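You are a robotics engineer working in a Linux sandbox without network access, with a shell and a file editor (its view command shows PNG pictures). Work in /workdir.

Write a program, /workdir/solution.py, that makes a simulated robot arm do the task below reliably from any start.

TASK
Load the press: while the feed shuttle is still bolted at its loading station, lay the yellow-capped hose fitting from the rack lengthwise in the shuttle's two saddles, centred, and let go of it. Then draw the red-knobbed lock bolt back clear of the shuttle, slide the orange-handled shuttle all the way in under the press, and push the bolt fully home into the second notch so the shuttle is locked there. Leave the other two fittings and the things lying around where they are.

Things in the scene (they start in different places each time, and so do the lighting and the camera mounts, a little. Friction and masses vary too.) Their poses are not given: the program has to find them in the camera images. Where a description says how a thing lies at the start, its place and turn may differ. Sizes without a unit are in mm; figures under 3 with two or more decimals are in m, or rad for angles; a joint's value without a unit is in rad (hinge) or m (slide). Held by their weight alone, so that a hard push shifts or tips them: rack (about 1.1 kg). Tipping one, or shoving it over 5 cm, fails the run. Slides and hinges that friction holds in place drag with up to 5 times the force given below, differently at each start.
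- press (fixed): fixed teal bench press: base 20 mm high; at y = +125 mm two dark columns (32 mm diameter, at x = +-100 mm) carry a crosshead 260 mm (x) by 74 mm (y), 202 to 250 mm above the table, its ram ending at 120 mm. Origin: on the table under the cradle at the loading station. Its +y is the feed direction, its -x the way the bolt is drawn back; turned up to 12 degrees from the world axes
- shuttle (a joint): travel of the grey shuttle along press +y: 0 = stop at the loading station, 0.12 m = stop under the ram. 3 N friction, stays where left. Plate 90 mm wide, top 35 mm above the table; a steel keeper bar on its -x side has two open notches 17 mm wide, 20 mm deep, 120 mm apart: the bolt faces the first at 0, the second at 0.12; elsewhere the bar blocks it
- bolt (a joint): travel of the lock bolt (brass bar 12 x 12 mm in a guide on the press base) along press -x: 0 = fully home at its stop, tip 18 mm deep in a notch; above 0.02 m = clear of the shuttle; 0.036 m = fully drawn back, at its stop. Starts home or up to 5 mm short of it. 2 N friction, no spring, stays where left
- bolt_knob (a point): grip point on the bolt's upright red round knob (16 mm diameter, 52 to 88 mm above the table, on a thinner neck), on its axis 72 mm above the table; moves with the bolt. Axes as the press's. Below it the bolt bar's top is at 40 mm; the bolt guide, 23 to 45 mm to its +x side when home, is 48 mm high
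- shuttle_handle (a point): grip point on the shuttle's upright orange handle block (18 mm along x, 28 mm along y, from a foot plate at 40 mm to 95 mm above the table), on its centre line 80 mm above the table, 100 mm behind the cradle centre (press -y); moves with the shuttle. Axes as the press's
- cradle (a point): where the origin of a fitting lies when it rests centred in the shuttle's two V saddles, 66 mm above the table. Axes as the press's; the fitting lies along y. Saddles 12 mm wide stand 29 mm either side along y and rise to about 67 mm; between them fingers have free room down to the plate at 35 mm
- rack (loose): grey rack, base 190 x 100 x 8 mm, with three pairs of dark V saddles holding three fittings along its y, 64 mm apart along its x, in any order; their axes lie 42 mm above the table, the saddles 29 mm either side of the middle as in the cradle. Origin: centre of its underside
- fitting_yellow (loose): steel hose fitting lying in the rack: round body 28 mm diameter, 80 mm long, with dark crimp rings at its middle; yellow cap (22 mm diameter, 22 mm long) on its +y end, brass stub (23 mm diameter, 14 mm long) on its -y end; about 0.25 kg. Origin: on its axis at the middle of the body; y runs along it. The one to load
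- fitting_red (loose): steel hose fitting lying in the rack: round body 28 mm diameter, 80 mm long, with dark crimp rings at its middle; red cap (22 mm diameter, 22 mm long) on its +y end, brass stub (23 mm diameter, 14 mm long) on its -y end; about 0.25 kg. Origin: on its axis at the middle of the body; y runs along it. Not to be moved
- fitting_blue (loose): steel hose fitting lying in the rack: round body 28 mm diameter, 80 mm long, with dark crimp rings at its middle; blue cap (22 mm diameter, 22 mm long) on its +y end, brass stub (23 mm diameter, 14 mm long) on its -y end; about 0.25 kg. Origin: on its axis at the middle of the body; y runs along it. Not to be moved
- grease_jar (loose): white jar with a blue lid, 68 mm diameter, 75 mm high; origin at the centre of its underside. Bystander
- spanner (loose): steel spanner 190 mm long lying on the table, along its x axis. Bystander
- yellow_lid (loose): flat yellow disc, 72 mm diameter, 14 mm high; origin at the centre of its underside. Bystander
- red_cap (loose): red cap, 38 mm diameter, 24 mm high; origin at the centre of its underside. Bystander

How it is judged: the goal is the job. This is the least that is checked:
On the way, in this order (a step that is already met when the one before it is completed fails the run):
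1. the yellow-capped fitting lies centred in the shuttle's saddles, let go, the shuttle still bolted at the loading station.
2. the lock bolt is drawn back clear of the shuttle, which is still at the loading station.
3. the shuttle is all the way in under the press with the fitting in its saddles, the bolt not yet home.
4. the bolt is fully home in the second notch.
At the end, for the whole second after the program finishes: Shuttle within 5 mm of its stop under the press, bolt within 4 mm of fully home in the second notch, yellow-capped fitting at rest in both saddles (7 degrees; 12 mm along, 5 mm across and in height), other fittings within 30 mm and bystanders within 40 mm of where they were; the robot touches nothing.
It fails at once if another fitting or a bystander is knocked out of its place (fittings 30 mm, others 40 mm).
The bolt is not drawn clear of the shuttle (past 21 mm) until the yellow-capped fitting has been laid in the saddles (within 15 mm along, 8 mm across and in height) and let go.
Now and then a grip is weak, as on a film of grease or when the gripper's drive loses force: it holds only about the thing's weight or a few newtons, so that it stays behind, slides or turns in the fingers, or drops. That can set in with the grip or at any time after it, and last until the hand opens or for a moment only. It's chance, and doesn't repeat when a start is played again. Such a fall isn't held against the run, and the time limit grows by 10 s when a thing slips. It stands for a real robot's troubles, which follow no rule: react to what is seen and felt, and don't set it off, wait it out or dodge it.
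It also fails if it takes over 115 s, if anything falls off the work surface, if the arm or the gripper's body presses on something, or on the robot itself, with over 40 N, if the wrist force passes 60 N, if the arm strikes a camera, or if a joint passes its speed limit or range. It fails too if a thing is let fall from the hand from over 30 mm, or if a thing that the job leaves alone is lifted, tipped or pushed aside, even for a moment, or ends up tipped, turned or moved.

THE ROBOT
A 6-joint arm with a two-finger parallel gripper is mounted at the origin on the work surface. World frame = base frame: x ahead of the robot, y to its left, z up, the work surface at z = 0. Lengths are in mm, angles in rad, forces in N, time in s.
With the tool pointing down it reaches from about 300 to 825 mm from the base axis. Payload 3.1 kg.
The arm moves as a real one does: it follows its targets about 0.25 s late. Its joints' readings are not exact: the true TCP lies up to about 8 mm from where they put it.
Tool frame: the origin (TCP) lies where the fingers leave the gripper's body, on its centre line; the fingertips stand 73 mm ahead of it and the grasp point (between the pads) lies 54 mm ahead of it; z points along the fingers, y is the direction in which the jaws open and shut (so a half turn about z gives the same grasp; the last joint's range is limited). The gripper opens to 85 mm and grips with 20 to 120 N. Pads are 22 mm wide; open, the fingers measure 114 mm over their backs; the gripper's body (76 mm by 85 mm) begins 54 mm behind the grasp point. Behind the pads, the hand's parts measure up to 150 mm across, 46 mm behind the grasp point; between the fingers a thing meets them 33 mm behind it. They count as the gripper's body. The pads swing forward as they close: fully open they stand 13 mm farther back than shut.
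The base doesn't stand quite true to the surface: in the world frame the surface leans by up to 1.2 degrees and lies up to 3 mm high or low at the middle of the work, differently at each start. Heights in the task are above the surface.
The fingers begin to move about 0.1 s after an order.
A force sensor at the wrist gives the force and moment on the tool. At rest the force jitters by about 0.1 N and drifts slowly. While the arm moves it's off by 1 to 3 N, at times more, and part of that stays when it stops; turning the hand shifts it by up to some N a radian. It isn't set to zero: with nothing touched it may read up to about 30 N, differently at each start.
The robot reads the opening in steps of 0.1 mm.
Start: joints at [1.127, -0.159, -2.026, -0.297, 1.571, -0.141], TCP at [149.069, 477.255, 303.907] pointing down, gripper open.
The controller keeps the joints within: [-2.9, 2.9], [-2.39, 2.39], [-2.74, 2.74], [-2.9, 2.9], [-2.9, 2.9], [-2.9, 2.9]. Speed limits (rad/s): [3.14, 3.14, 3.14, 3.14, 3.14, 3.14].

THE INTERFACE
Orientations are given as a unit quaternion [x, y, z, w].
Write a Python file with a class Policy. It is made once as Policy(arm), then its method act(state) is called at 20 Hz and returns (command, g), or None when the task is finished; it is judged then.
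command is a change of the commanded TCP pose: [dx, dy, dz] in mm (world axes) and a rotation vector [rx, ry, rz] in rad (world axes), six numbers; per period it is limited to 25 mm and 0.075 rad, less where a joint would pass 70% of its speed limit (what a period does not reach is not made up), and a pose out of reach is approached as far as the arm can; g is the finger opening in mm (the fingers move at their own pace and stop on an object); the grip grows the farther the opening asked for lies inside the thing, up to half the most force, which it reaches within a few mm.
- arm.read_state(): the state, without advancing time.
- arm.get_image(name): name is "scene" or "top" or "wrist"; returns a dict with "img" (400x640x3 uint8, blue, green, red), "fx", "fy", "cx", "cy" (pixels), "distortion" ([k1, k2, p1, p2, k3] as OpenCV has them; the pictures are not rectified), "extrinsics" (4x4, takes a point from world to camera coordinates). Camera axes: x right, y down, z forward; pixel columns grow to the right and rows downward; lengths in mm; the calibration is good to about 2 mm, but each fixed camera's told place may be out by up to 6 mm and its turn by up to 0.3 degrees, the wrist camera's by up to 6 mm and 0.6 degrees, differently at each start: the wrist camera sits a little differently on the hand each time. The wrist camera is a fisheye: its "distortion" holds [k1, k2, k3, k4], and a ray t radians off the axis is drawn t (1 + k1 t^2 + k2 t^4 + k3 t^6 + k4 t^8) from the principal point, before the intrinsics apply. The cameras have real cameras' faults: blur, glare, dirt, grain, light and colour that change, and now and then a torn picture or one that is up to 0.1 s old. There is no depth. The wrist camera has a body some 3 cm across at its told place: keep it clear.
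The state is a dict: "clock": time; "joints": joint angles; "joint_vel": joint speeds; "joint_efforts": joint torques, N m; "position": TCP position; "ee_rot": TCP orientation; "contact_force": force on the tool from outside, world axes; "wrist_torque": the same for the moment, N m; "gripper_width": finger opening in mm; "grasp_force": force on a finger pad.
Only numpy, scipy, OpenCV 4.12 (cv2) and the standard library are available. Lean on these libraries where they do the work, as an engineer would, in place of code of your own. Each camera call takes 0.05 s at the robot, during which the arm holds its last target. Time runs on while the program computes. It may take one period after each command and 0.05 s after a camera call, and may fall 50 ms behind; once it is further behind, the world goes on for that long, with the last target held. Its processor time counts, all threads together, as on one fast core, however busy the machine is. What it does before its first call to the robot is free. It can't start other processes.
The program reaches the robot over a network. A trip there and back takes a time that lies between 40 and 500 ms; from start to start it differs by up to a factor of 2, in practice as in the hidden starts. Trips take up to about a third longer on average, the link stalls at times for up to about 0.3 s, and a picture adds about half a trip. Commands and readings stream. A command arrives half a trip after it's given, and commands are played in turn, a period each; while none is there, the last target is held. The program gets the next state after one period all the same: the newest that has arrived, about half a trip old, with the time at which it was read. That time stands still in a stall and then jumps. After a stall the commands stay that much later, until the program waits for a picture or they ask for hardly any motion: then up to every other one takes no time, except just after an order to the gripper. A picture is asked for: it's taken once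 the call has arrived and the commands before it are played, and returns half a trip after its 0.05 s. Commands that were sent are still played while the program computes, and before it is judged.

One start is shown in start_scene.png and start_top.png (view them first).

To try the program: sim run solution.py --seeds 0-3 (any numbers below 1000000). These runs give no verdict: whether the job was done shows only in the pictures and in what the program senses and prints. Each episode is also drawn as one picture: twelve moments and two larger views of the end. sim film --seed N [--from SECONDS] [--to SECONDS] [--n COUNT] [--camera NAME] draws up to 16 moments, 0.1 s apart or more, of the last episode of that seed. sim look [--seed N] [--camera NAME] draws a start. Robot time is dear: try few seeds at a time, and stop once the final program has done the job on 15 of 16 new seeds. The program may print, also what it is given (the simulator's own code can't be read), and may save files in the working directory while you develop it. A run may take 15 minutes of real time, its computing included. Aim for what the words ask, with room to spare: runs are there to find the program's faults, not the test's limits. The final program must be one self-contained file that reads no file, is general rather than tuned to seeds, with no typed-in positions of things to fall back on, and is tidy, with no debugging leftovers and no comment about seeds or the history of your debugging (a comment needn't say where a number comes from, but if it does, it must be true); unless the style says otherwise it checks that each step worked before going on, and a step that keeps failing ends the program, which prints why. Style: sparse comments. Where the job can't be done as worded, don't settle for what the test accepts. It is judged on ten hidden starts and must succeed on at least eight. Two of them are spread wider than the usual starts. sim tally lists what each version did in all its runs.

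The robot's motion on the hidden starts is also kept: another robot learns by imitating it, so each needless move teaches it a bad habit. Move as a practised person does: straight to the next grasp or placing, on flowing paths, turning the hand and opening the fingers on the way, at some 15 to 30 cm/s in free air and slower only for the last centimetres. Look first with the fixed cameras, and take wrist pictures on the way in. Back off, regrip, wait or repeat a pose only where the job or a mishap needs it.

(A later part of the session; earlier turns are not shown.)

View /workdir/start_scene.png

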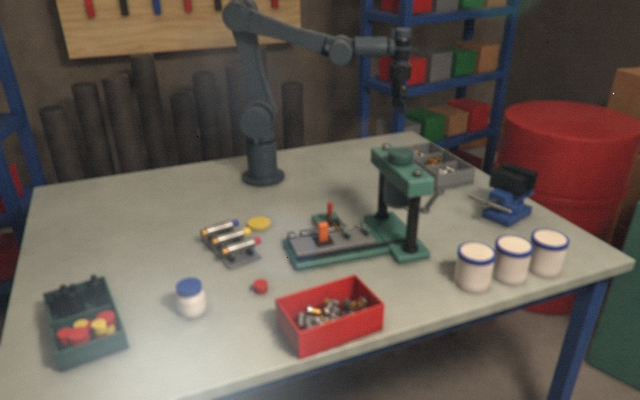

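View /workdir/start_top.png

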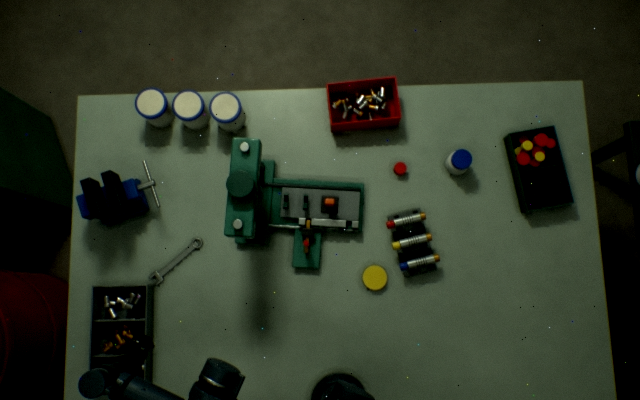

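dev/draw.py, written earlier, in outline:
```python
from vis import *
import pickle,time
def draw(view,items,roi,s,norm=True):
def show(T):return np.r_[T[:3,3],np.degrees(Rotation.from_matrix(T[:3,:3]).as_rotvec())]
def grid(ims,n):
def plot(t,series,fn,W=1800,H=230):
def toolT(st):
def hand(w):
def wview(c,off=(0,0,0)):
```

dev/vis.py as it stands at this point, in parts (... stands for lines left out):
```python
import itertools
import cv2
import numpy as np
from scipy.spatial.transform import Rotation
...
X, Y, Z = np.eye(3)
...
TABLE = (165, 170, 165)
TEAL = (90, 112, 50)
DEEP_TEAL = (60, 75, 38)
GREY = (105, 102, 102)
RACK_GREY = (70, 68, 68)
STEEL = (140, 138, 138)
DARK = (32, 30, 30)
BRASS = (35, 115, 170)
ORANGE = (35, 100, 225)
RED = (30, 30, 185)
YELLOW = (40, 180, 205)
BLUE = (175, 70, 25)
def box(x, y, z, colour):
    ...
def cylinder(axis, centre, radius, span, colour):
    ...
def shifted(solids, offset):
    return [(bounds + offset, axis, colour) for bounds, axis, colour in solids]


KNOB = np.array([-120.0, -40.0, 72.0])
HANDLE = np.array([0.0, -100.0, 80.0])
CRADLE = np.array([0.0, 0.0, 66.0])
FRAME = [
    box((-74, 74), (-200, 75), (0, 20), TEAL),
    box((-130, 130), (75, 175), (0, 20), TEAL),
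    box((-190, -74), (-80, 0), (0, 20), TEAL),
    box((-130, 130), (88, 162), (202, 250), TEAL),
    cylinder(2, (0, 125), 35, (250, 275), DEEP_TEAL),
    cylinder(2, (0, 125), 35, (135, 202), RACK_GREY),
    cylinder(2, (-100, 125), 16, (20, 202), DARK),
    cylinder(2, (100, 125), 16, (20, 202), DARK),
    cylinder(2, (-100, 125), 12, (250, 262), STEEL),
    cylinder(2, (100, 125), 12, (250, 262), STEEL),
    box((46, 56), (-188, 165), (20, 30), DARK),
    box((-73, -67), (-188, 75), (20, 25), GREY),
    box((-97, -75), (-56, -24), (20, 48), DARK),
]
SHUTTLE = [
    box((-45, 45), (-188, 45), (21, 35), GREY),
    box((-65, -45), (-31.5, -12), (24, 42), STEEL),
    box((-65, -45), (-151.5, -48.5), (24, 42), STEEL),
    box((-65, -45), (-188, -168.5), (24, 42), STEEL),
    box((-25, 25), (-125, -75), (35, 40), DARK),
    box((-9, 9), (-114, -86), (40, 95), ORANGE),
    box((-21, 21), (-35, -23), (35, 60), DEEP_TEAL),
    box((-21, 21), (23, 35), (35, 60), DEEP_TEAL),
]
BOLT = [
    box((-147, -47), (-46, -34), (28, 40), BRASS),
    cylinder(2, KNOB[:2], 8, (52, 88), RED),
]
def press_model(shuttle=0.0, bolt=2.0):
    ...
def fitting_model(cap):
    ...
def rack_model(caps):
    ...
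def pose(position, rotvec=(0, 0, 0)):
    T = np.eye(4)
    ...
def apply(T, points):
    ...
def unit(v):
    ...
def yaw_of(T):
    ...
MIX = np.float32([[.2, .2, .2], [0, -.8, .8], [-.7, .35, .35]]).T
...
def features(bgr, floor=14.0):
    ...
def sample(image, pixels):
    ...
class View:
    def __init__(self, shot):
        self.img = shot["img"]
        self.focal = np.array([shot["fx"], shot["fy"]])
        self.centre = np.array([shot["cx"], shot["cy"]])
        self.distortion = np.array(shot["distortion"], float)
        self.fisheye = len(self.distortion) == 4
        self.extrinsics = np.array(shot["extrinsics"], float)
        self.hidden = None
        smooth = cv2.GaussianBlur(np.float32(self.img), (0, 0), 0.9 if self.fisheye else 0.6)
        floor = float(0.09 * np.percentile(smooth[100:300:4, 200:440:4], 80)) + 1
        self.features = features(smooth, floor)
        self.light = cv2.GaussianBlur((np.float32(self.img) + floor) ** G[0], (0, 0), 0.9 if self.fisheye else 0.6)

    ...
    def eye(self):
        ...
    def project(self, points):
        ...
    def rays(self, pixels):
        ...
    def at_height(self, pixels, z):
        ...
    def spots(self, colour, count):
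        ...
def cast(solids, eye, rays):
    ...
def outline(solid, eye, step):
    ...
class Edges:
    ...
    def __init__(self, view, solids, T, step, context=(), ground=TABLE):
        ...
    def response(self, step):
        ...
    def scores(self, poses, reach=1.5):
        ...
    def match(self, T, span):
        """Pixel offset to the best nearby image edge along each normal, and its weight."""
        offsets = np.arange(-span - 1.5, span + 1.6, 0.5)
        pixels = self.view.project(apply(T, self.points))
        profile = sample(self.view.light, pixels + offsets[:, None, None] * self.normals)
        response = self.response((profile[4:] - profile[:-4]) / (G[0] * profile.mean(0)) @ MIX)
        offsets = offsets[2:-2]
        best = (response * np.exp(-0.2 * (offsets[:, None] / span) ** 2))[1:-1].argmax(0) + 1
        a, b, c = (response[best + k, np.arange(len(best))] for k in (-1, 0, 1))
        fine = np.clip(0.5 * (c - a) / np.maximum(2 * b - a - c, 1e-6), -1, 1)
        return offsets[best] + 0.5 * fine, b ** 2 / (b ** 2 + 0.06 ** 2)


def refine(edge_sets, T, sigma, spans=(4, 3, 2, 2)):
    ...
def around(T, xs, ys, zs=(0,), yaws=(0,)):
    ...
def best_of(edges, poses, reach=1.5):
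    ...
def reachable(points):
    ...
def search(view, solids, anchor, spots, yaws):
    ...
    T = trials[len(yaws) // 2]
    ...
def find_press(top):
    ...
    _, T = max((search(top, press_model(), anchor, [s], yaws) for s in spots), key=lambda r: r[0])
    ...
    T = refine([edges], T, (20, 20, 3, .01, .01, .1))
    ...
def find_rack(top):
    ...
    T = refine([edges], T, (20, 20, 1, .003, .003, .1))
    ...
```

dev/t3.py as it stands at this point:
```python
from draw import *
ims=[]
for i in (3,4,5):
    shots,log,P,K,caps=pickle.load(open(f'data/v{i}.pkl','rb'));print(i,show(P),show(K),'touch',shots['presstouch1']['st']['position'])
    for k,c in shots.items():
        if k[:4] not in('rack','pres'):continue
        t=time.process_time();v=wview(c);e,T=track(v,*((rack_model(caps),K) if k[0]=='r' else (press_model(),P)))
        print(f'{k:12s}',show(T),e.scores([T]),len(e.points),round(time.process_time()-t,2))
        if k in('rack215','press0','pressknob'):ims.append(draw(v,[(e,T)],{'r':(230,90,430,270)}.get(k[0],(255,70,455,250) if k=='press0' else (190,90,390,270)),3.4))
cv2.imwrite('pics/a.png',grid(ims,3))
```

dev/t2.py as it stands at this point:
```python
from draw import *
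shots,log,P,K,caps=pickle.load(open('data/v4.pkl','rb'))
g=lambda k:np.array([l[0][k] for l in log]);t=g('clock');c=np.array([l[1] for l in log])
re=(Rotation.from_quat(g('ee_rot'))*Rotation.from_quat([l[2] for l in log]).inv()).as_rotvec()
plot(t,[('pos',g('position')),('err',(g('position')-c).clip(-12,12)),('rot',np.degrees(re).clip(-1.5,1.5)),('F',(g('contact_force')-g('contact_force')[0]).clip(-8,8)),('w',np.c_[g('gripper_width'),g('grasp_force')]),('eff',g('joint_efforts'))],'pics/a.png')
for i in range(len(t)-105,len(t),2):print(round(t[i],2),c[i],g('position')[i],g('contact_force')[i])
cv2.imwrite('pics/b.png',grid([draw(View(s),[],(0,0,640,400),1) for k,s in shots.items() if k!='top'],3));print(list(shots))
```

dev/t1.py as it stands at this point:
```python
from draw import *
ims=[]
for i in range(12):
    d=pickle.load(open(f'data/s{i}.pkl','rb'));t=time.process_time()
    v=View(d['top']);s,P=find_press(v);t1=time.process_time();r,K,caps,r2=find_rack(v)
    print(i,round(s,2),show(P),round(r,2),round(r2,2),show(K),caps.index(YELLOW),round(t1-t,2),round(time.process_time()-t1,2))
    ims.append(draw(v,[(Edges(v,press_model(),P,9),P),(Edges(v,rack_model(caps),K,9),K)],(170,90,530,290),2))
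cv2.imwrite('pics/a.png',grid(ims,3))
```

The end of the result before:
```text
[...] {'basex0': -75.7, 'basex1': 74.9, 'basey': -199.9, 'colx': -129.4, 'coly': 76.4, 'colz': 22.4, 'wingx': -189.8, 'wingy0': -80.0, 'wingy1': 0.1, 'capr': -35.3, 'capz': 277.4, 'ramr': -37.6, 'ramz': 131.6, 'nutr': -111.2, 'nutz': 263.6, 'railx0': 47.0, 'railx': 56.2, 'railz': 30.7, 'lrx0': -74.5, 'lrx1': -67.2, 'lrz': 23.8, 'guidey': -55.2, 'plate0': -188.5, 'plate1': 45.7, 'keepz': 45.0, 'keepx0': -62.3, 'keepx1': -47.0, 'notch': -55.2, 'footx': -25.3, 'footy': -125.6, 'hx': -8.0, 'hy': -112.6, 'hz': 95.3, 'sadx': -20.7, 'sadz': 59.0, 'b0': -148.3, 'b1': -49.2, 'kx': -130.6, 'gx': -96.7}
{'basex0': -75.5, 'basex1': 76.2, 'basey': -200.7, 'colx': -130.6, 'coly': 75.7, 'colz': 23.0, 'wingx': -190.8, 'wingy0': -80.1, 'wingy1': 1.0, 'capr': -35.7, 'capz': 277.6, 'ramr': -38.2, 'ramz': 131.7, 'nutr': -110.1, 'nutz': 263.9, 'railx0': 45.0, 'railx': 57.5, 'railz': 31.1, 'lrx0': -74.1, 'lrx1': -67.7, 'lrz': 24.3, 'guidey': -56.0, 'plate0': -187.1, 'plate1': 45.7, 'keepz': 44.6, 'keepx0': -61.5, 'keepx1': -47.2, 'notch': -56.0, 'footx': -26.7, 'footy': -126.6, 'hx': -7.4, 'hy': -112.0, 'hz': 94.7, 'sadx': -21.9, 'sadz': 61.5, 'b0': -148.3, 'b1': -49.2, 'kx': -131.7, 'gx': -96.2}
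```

```bash
cd /workdir; python3 - <<'E'
s=open('dev/vis.py').read()
for a,b in [("(-74, 74), (-200, 75)","(-75, 75), (-200, 75)"),("(75, 175), (0, 20)","(75, 175), (0, 22)"),("(-190, -74)","(-190, -75)"),("(250, 275)","(250, 277)"),("35, (135, 202)","38, (131, 202)"),("12, (250, 262)","11, (250, 264)"),("(-73, -67), (-188, 75), (20, 25)","(-74, -67), (-188, 75), (20, 24)"),("(24, 42), STEEL","(24, 44), STEEL")]:
    s=s.replace(a,b)
open('dev/vis.py','w').write(s)
E
cat > dev/dense.py <<'E'
from draw import *
O=dict(gamma=2.2,hp=4.,lum=1.,c=.04,it=4)
def blur(a,s):return cv2.GaussianBlur(a,(0,0),s)
def corners(b):return np.array(list(itertools.product(*np.linspace(*b,3).T)))
def render(view,solids,T,lo,hi):
    grid=np.stack(np.meshgrid(np.arange(lo[0],hi[0]),np.arange(lo[1],hi[1])),-1)
    px=grid+((grid[...,::-1]*.618)%1-.5)
    rays=(view.rays(px)@T[:3,:3]).reshape(*grid.shape[:2],3);eye=apply(np.linalg.inv(T),view.eye)
    depth=-eye[2]/np.minimum(rays[...,2],-.01);face=np.full(depth.shape,3*len(solids))
    for i,s in enumerate(solids):
        c=view.project(apply(T,corners(s[0])))-lo;a=np.maximum(c.min(0)-2,0).astype(int);b=np.maximum(c.max(0)+3,0).astype(int)
        w=np.s_[a[1]:b[1],a[0]:b[0]];r=rays[w]
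        if not r.size:continue
        d=cast([s],eye,r.reshape(-1,3))[0].reshape(r.shape[:2]);h=d<depth[w]
        q=(eye+r[h]*d[h][:,None]-s[0].mean(0))/np.ptp(s[0],axis=0)*2
        if s[1] is None:f=np.abs(q).argmax(1)
        else:
            f=np.where(np.abs(q[:,s[1]])>.999,0,1+(np.abs(q@unit(np.cross(np.eye(3)[s[1]],eye-s[0].mean(0))))>.6))
        depth[w][h]=d[h];face[w][h]=3*i+f
    return face,eye+rays*cv2.erode(depth,np.ones((3,3)))[...,None]
def dense(view,solids,T,sigma,region,extra=None,dbg=None):
    sigma=np.array(sigma,float);moved=np.zeros(7);soft=1.5;g=O['gamma']
    c=view.project(apply(T,corners(np.array(region,float).T)));lo=np.maximum(c.min(0)-8,0).astype(int);hi=np.minimum(c.max(0)+9,(640,400)).astype(int)
    img=np.float32(view.img[lo[1]:hi[1],lo[0]:hi[0]]);img=blur((img/np.float32(np.percentile(img,80)))**g,.7);fl=np.float32(.2**g)
    mix=MIX*np.float32([O['lum'],1,1])/g
    hp=lambda a:(lambda b:b-blur(b,O['hp'])*valid3/norm)(a@mix*valid3)
    for it in range(O['it']):
        face,p=render(view,solids,T,lo,hi)
        if it==0:
            valid=~view.hidden(apply(T,p.reshape(-1,3))).reshape(face.shape)
            valid=cv2.erode(np.uint8(valid),np.ones((3,3)))&cv2.dilate(np.uint8(face<3*len(solids)),np.ones((11,11)))>0
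            valid3=np.float32(valid)[...,None];norm=blur(valid3,O['hp'])[...,None]+1e-3
        ids,lab=np.unique(face,return_inverse=True)
        B=np.stack([blur(np.float32(lab==k),soft)[valid] for k in range(len(ids))]);I=img[valid]
        mean=(B@I+1e-3)/(B.sum(1)[:,None]+2e-3);Bw=B/(I.mean(1)+fl);lam=.5/(mean.mean(1)+fl)
        col=np.maximum(np.linalg.solve(Bw@B.T+np.diag(lam),Bw@I+lam[:,None]*mean),0).astype('f4')
        sharp=col[lab];M=blur(sharp,soft)+fl
        gy,gx=np.gradient(sharp,axis=(0,1));base=view.project(apply(T,p))
        mo=[a*s for a,s in zip((X,Y,Z),sigma)]+[np.cross(a,p)*s for a,s in zip((X,Y,Z),sigma[3:])]
        J=[]
        for m in mo:
            f=np.float32(1e3*(view.project(apply(T,p+1e-3*m))-base));J.append(-blur(gx*f[...,:1]+gy*f[...,1:],soft))
        J.append((blur(sharp,soft+.1)+fl-M)*10)
        J=np.stack([hp(j/M)[valid].ravel() for j in J],1);rr=hp(np.log((img+fl)/M));r=rr[valid].ravel();st=np.zeros(7)
        for k in range(3):
            e2=((r-J@st).reshape(-1,3)**2).sum(1);cc=max(np.median(e2)*6,1e-5)
            w=np.repeat(1/(1+e2/cc),3)/cc/3
            st=np.linalg.solve(J.T*w@J+np.eye(7),J.T@(w*r)-moved)
        st*=1.25;moved+=st;T=T@pose(*np.split(st[:6]*sigma,2));soft=float(np.clip(soft+st[6],.8,3.5))
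    if dbg is not None:dbg.append(np.hstack([cv2.resize(a.clip(0,255).astype('u1'),(400,330)) for a in(img**(1/g)*200,(M-fl).clip(0)**(1/g)*200*valid3,128+rr*800)]))
    return T,soft,np.sqrt(np.median(e2)),st[:3]*sigma[:3]
if __name__=='__main__':
    import sys;O.update(eval(sys.argv[1]));dbg=[]
    for i in (3,4,5):
        shots,log,P,K,caps=pickle.load(open(f'data/v{i}.pkl','rb'))
        for k,c in shots.items():
            if k[:4] not in('rack','pres') or 'touch' in k:continue
            v=wview(c);S,T0,reg=(rack_model(caps),K,((-95,95),(-55,62),(0,50))) if k[0]=='r' else (press_model(),P,((-190,75),(-200,45),(0,40)))
            e,T=track(v,S,T0);t=time.process_time()
            T,*r=dense(v,S,T,(20,20,20,.015,.015,.03),reg,dbg=dbg if k in('rack215','press0','pressknob','rack160') else None)
            print(f'{i} {k:12s}',show(T),np.r_[r[0],100*r[1],r[2][2]],round(time.process_time()-t,2))
    if sys.argv[1]=='{}':cv2.imwrite('pics/a.png',grid(dbg,2))
E
export OMP_NUM_THREADS=1; python3 dev/dense.py '{}' > /tmp/1.txt & python3 dev/dense.py 'dict(gamma=1.)' > /tmp/2.txt; wait; paste /tmp/1.txt <(cut -c15- /tmp/2.txt)
```

View /workdir/pics/a.png

```text
3 rack_moving  [ 529.93 -234.29   -1.6    -0.05   -1.18  -10.54] [ 2.71  4.03 -0.02] 0.27	 [ 530.3  -233.94   -2.2     0.1    -1.25  -10.84] [ 3.14  2.96 -0.06] 0.22
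3 rack215      [ 530.42 -234.42   -1.97   -0.8    -1.8   -10.65] [ 2.73  3.92 -0.1 ] 0.23	 [ 530.44 -234.93   -1.89   -1.03   -1.71  -11.04] [3.19 2.81 0.29] 0.2
3 rack160      [ 530.04 -234.91   -2.52   -0.67   -2.07  -10.45] [3.33 3.94 0.06] 0.23	 [ 530.66 -234.57   -2.68   -0.31   -2.33  -10.69] [3.5  3.05 0.29] 0.25
3 rackturn0    [ 530.03 -235.03   -3.04   -1.34   -1.19  -10.74] [ 2.67  3.88 -0.17] 0.23	 [ 530.63 -235.22   -2.92   -1.36   -1.86  -11.17] [3.35 2.79 0.2 ] 0.22
3 rackturn1    [ 530.05 -234.68   -1.59   -2.72   -0.33  -11.26] [2.67 3.26 0.03] 0.25	 [ 530.23 -234.33   -1.92   -2.33   -0.87  -11.41] [3.25 2.42 0.19] 0.25
3 rackturn2    [ 530.41 -231.88   -1.53    0.     -0.87  -11.45] [ 2.92  3.2  -0.19] 0.3	 [ 530.58 -231.86   -2.5     0.37   -1.21  -11.53] [3.46 2.36 0.37] 0.32
3 press-130    [645.87 150.56  -2.58  -1.04  -0.4    2.32] [ 2.35  2.47 -0.91] 0.31	 [645.95 151.19   1.46   0.45  -0.44   2.37] [ 2.71  2.   -0.4 ] 0.34
3 press-50     [644.46 150.22  -2.22  -0.64   0.5    2.38] [ 3.12  2.83 -0.18] 0.45	 [644.57 151.31  -0.36   0.67  -0.17   2.43] [3.05 2.1  0.1 ] 0.42
3 press0       [643.73 151.11  -1.8    0.     0.38   2.43] [3.5  2.82 0.22] 1.01	 [643.71 151.54  -3.05  -0.22  -0.39   2.67] [ 3.5   2.09 -0.02] 1.49
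3 pressknob    [642.62 151.84  -0.09   0.79   0.58   2.72] [ 2.8   3.09 -0.41] 0.48	 [640.96 151.13   0.86   0.74   0.95   2.88] [ 3.13  2.38 -0.23] 0.61
4 rack_moving  [ 513.08 -346.9     2.16   -0.86   -0.57  -10.79] [ 2.88  3.19 -0.18] 0.21	 [ 512.45 -346.72    2.45   -0.71   -0.81  -10.86] [ 3.5   2.61 -0.19] 0.18
4 rack215      [ 512.2  -348.97    3.77   -1.3    -0.19  -10.61] [ 3.06  2.98 -0.29] 0.22	 [ 511.75 -348.01    3.09   -1.38   -0.28  -10.45] [ 3.47  2.35 -0.19] 0.17
4 rack160      [ 512.17 -351.12   -0.04   -1.67    0.79  -10.32] [ 3.5   3.04 -1.06] 0.27	 [ 512.81 -348.32   -2.19   -0.74    1.43  -10.23] [ 3.5   2.5  -0.15] 0.27
4 rackturn0    [ 511.88 -349.71    2.05   -1.26    0.71  -10.02] [ 3.31  3.31 -0.02] 0.26	 [ 511.41 -348.42    1.37   -1.57    0.71  -10.2 ] [3.5  2.66 0.35] 0.23
4 rackturn1    [ 517.   -343.93  -12.67   -0.88   -2.72  -10.79] [ 2.97  4.02 -0.58] 0.26	 [ 516.02 -344.07  -14.6    -0.89   -2.57  -10.72] [ 3.5   3.13 -1.12] 0.29
4 rackturn2    [ 513.66 -341.61   -0.92    1.45    0.72  -10.51] [ 3.07  3.11 -0.02] 0.33	 [ 513.21 -341.8    -1.46    1.01    0.53  -10.76] [3.5  2.52 0.6 ] 0.31
4 press-130    [643.86  63.    -6.42  -1.56   0.75  -9.08] [ 3.03  2.31 -1.24] 0.34	 [644.02  65.16  -2.44   1.01   0.48  -8.73] [ 2.85  1.23 -0.34] 0.31
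4 press-50     [644.31  63.33  -5.47  -0.58  -0.28  -8.82] [ 3.1   2.18 -0.35] 0.4	 [644.27  63.69  -5.17   0.11   0.11  -8.6 ] [ 2.92  1.44 -0.4 ] 0.38
4 press0       [644.55  63.72  -3.94   0.37  -0.95  -8.66] [ 3.15  1.7  -0.1 ] 0.74	 [644.6   63.95  -4.55   0.77   0.11  -8.59] [ 3.18  1.24 -0.21] 0.62
4 pressknob    [644.42  64.05  -4.81  -0.14  -0.27  -8.71] [3.2  2.1  0.17] 0.44	 [644.88  64.39  -4.36   0.22  -0.9   -8.7 ] [3.16 1.56 0.08] 0.42
5 rack_moving  [ 555.18 -258.39   -7.71   -0.03    0.76    7.4 ] [2.57 3.54 0.03] 0.2	 [ 555.   -258.18   -8.89   -0.2     0.62    7.46] [2.89 2.69 0.06] 0.16
5 rack215      [ 554.97 -257.81   -7.71    0.03    1.06    7.38] [2.63 3.92 0.19] 0.17	 [ 554.41 -257.35   -9.31   -0.08    1.05    7.43] [ 2.94  2.97 -0.  ] 0.15
5 rack160      [ 556.03 -259.48   -8.61   -0.97    0.44    7.83] [ 3.28  4.51 -0.07] 0.23	 [ 554.59 -257.44   -9.64   -0.09    1.17    7.51] [ 3.45  3.43 -0.14] 0.2
5 rackturn0    [ 554.96 -257.96   -9.88   -0.01    0.42    7.32] [ 2.59  3.82 -0.05] 0.22	 [ 555.05 -257.6   -10.13   -0.05    0.15    7.26] [3.21 2.74 0.39] 0.18
5 rackturn1    [ 559.61 -256.2    -9.98   -1.78    1.06    7.07] [ 2.49  3.94 -0.03] 0.26	 [ 559.79 -255.9    -9.71   -1.48    0.65    6.9 ] [ 3.08  2.91 -0.14] 0.25
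5 rackturn2    [ 557.97 -247.83   -9.49    1.91    1.08    7.21] [ 2.47  3.43 -0.27] 0.3	 [ 557.58 -247.75  -10.      2.16    1.43    6.88] [3.21 2.71 0.27] 0.29
5 press-130    [640.96 167.98 -10.89  -2.58  -0.24   1.73] [ 2.31  2.99 -0.33] 0.33	 [640.63 168.63  -9.    -1.46  -0.14   1.98] [ 2.47  2.36 -0.08] 0.32
5 press-50     [639.01 169.75  -2.87   0.5   -0.2    2.17] [ 2.39  3.09 -0.04] 0.4	 [638.28 170.17  -2.37   1.3    0.41   2.46] [2.6  2.3  0.01] 0.44
5 press0       [637.96 170.52  -1.83   0.59  -0.23   2.66] [3.24 3.11 0.1 ] 0.49	 [637.45 170.72  -2.92   0.82   0.95   2.77] [3.41 2.41 0.32] 0.52
5 pressknob    [637.53 169.7   -7.9    0.65  -0.11   2.41] [ 2.77  3.26 -0.39] 0.4	 [635.7  170.02  -6.87   0.97   1.22   2.87] [ 3.09  2.57 -0.1 ] 0.39
```

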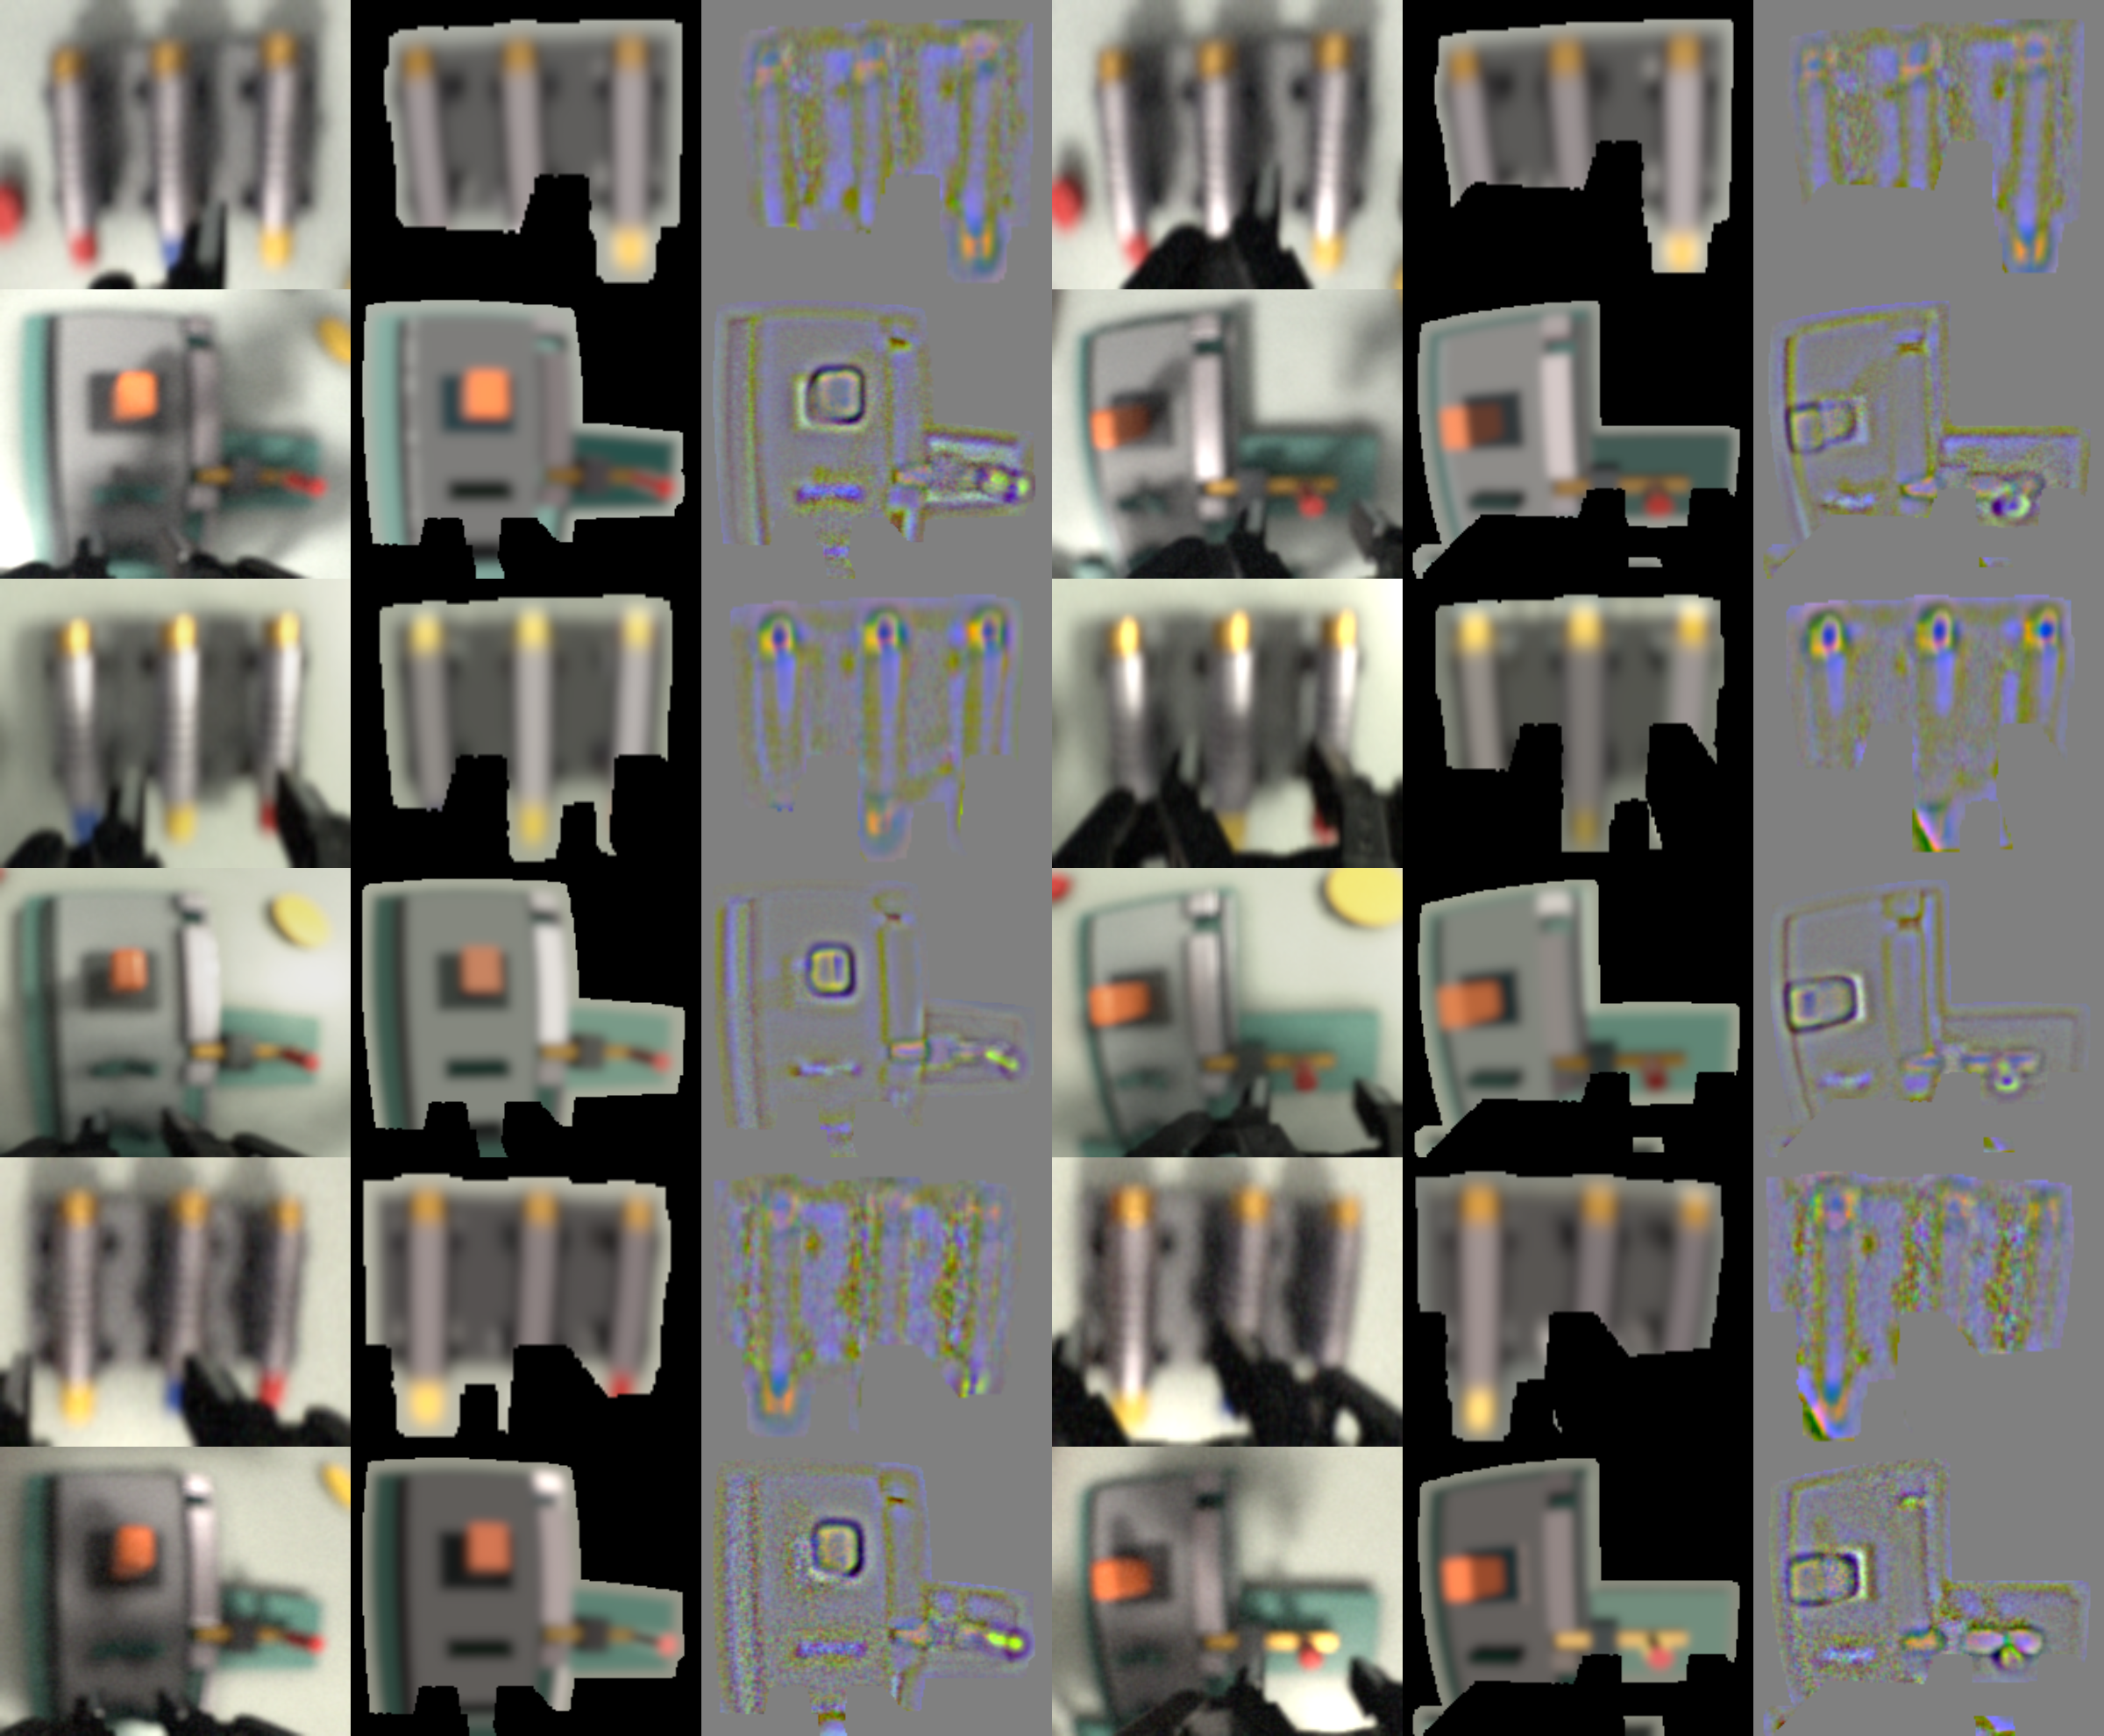

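```bash
cd /workdir; python3 - <<'E'
s=open('dev/vis.py').read()
s=s.replace("G=[1.0]","G=[1.6]")
s=s.replace("** G[0], (0, 0), 0.9 if self.fisheye else 0.6)","** G[0], (0, 0), 1.2 if self.fisheye else 0.6)")
s=s.replace('''        offsets = np.arange(-span - 1.5, span + 1.6, 0.5)
''','''        k = 4 if self.view.fisheye else 2
        offsets = np.arange(-2 * span - k - 1, 2 * span + k + 2) / 2
''').replace("(profile[4:] - profile[:-4])","(profile[2 * k:] - profile[:-2 * k])").replace("offsets[2:-2]","offsets[k:-k]")
s=s.replace("box((-9, 9), (-114, -86), (40, 95)","box((-8.5, 8.5), (-113, -87), (40, 94)")
open('dev/vis.py','w').write(s)
E
cat > dev/t5.py <<'E'
from draw import *
from scipy.optimize import minimize
def fingers(q):
    return [box(x,sorted((s*y[0],s*y[1])),(15,z),DARK) for s in(1,-1) for x,y,z in(((q[0],q[1]),(q[6],q[2]),60),((-q[3],q[3]),(q[2],q[4]),q[5]))]
V=[]
for c in [pickle.load(open(f'data/s{i}.pkl','rb'))['wrist'] for i in range(12)]+[pickle.load(open(f'data/v{i}.pkl','rb'))[0]['start'] for i in(3,4,5)]:
    v=View(c);v.extrinsics=np.linalg.inv(MOUNT);v.hidden=lambda p:p[:,2]<36;V.append(v)
q=np.array([-11,8,49,7,55,48,42.7])
def fit(v,q,T=None):
    if T is None:
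        r=np.arange(-8,9,1.5);T=best_of(Edges(v,fingers(q),np.eye(4),2),around(np.eye(4),r,r,(-6,-3,0,3,6)))[1]
    e=Edges(v,fingers(q),T,1.5);T=refine([e],T,(4,4,3,1e-4,1e-4,.006),(2,2));return e,T
Ts=[fit(v,q)[1] for v in V]
def cost(q):
    c=0;m=[]
    for v,T in zip(V[:12],Ts):
        e,T=fit(v,q,T);o,w=e.match(T,3);c+=np.mean(np.minimum(o**2,4));m.append(T[:3,3])
    return c/12+.1*(np.mean(m,0)**2).sum()
r=minimize(cost,q,method='Nelder-Mead',options=dict(maxfev=220,initial_simplex=np.vstack([q,q+1.5*np.eye(7)])));q=r.x;print(q,r.fun)
ims=[]
for v in V:
    e,T=fit(v,q);print(show(T),e.scores([T]));ims.append(draw(v,[(e,T)],(255,210,425,275),4))
cv2.imwrite('pics/a.png',grid(ims,3));np.set_printoptions(precision=5);print(MOUNT,Rotation.from_matrix(MOUNT[:3,:3]).as_rotvec())
for k,c in pickle.load(open(f'data/v4.pkl','rb'))[0].items():
    if len(c['distortion'])==4:print(k,show(np.linalg.inv(toolT(c['st']))@np.linalg.inv(c['extrinsics'])))
E
OMP_NUM_THREADS=1 python3 dev/t5.py;OMP_NUM_THREADS=1 python3 - <<'E'
import sys;sys.path.insert(0,'/workdir/dev')
exec(open('/workdir/dev/t3.py').read().replace('pics/a.png','pics/b.png'))
E
```

View /workdir/pics/a.png

```text
[-12.24   7.21  50.83   7.42  54.53  48.76  43.43] 0.1615496669696811
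[-2.18  2.21 -1.35  0.   -0.   -0.3 ] [0.7]
[-1.19 -3.61 -0.87  0.   -0.   -0.08] [0.77]
[-3.45  1.21  1.09 -0.    0.    0.27] [0.64]
[ 1.46  0.66 -2.37  0.    0.   -0.01] [0.74]
[ 2.42  0.35  4.14  0.    0.   -0.26] [0.72]
[ 5.32  1.77  2.37 -0.    0.    0.23] [0.73]
[ 0.85  2.22 -4.29  0.    0.   -0.16] [0.72]
[ 1.08 -1.25 -1.4   0.    0.   -0.13] [0.74]
[-0.45 -1.71 -1.37 -0.    0.    0.25] [0.78]
[ 0.99  2.92 -1.21 -0.    0.    0.08] [0.67]
[-2.18 -3.43  2.51  0.   -0.   -0.16] [0.78]
[-3.34  1.71  0.8  -0.   -0.    0.01] [0.74]
[ 1.47  0.66 -2.41 -0.    0.    0.  ] [0.74]
[ 2.44  0.36  4.12  0.    0.   -0.25] [0.72]
[ 5.31  1.77  2.4  -0.    0.    0.23] [0.73]
[[ -0.00014  -0.96445  -0.26428  66.96708]
 [  1.        0.00009  -0.00086 -17.39348]
 [  0.00086  -0.26428   0.96444 -70.15062]
 [  0.        0.        0.        1.     ]] [-0.20927 -0.21063  1.5606 ]
start [ 66.98812 -17.39915 -70.15739 -11.98958 -12.0674   89.41451]
rack_moving [ 52.83295 -12.64507 -73.67332 -12.31205 -11.67794  86.70049]
rack215 [ 66.91248 -17.40056 -70.1068  -11.99653 -12.07162  89.40597]
rack160 [ 66.99252 -17.43175 -70.22979 -11.98371 -12.07646  89.41195]
rackturn0 [ 66.97902 -17.38687 -70.00878 -11.99952 -12.07149  89.41419]
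rackturn1 [ 66.98246 -17.38881 -70.09098 -11.99356 -12.07511  89.4234 ]
rackturn2 [ 66.99448 -17.39315 -70.10281 -11.99374 -12.07366  89.41997]
press-130 [ 67.00314 -17.40141 -70.12002 -11.99209 -12.07483  89.40983]
press-50 [ 67.1041  -17.40814 -70.07481 -12.00803 -12.08712  89.42164]
press0 [ 66.96871 -17.39788 -70.12539 -12.01161 -12.08951  89.41115]
pressknob [ 66.89198 -17.58771 -70.11739 -11.99045 -12.07736  89.41839]
presstouch0 [ 67.23367 -17.3237  -70.18911 -11.98445 -12.05955  89.41464]
presstouch1 [ 66.97922 -17.40476 -70.10155 -11.99378 -12.07341  89.41267]
3 [647.8  142.87   0.97   0.01  -0.63   1.65] [ 528.37 -242.96   -0.08   -0.01    0.01  -11.66] touch [654.   -16.82 105.78]
rack_moving  [ 530.24 -233.76   -2.89   -0.22    0.21  -10.57] [0.43] 401 0.08
rack215      [ 530.98 -233.03   -3.75   -0.04   -0.21  -10.46] [0.41] 364 0.09
rack160      [ 530.28 -232.59   -7.18    0.23    0.34   -9.91] [0.39] 310 0.07
rackturn0    [ 529.88 -234.26   -1.08   -0.46    0.34  -10.3 ] [0.39] 340 0.08
rackturn1    [ 528.92 -232.46   -5.33   -0.22    0.51  -10.71] [0.41] 332 0.07
rackturn2    [ 528.74 -232.19   -5.12    0.52   -0.02  -11.15] [0.41] 387 0.07
press-130    [647.23 151.26   0.09  -0.27  -0.73   1.58] [0.44] 205 0.09
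press-50     [645.22 151.48   1.83  -0.8   -1.74   2.35] [0.41] 417 0.11
press0       [644.81 151.1    0.69  -0.32  -1.17   2.31] [0.39] 440 0.11
pressknob    [644.6  150.49   2.02  -0.11  -0.99   1.65] [0.32] 519 0.1
presstouch0  [649.52 152.19   0.79  -0.01  -0.74   0.26] [0.31] 105 0.08
presstouch1  [649.87 156.16 -11.27  -0.06  -0.59   0.67] [0.29] 89 0.08
4 [642.94  59.33   0.74   0.04   0.03 -10.33] [ 504.66 -348.62   -0.04    0.      0.02  -11.43] touch [614.8  -98.02 108.38]
rack_moving  [ 514.47 -347.29    1.91   -1.04    0.02   -9.93] [0.38] 408 0.07
rack215      [ 514.61 -347.2     3.08   -0.76    0.19   -9.85] [0.36] 380 0.07
rack160      [ 514.79 -347.4     0.84   -0.88    0.4   -10.  ] [0.32] 311 0.06
rackturn0    [ 514.78 -347.07    1.09   -1.02    0.48   -9.85] [0.35] 353 0.06
rackturn1    [ 514.45 -345.45   -5.3    -1.14    0.46   -9.8 ] [0.38] 337 0.06
rackturn2    [ 515.72 -343.79   -4.68   -0.11    0.5    -9.4 ] [0.37] 402 0.05
press-130    [645.09  63.38  -1.64   0.57   0.47  -9.58] [0.41] 225 0.08
press-50     [644.19  63.66  -4.02  -0.17  -0.1   -9.  ] [0.41] 455 0.1
press0       [643.91  63.27  -4.1   -0.41  -0.9   -8.74] [0.38] 459 0.13
pressknob    [644.55  62.98  -5.57  -0.23   0.07  -9.71] [0.33] 549 0.18
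presstouch0  [644.4   65.77  -5.83   0.38  -0.16  -8.81] [0.32] 109 0.1
presstouch1  [645.29  65.25  -3.79   0.22  -0.04  -9.38] [0.32] 98 0.11
5 [644.23 169.25  -3.19   0.93   0.01   1.77] [ 552.12 -258.18   -0.09   -0.      0.02    6.82] touch [651.19   9.44 104.62]
rack_moving  [ 554.84 -257.17   -9.64    0.18   -0.06    7.45] [0.44] 386 0.16
rack215      [ 554.91 -256.74   -7.85    0.44    0.01    7.53] [0.44] 358 0.08
rack160      [ 554.66 -257.31   -6.96    0.43    0.35    7.56] [0.38] 320 0.07
rackturn0    [ 554.81 -256.77   -9.36    0.27    0.08    7.28] [0.41] 356 0.22
rackturn1    [ 559.22 -254.21  -10.06   -0.01    0.51    7.01] [0.42] 340 0.06
rackturn2    [ 558.62 -247.98  -10.33    1.46    0.29    7.75] [0.43] 397 0.06
press-130    [640.59 170.43  -3.88   0.69  -0.43   1.88] [0.37] 207 0.09
press-50     [639.2  169.3   -0.61   0.7   -0.53   1.96] [0.42] 447 0.25
press0       [638.05 169.75  -3.74   0.36  -0.45   2.36] [0.43] 455 0.11
pressknob    [637.42 171.03  -5.83   0.91   0.31   2.88] [0.34] 547 0.13
presstouch0  [638.75 171.07   3.64   0.9    0.09   1.88] [0.31] 110 0.09
presstouch1  [641.34 170.64   2.57   0.88   0.19   0.98] [0.32] 95 0.1
```

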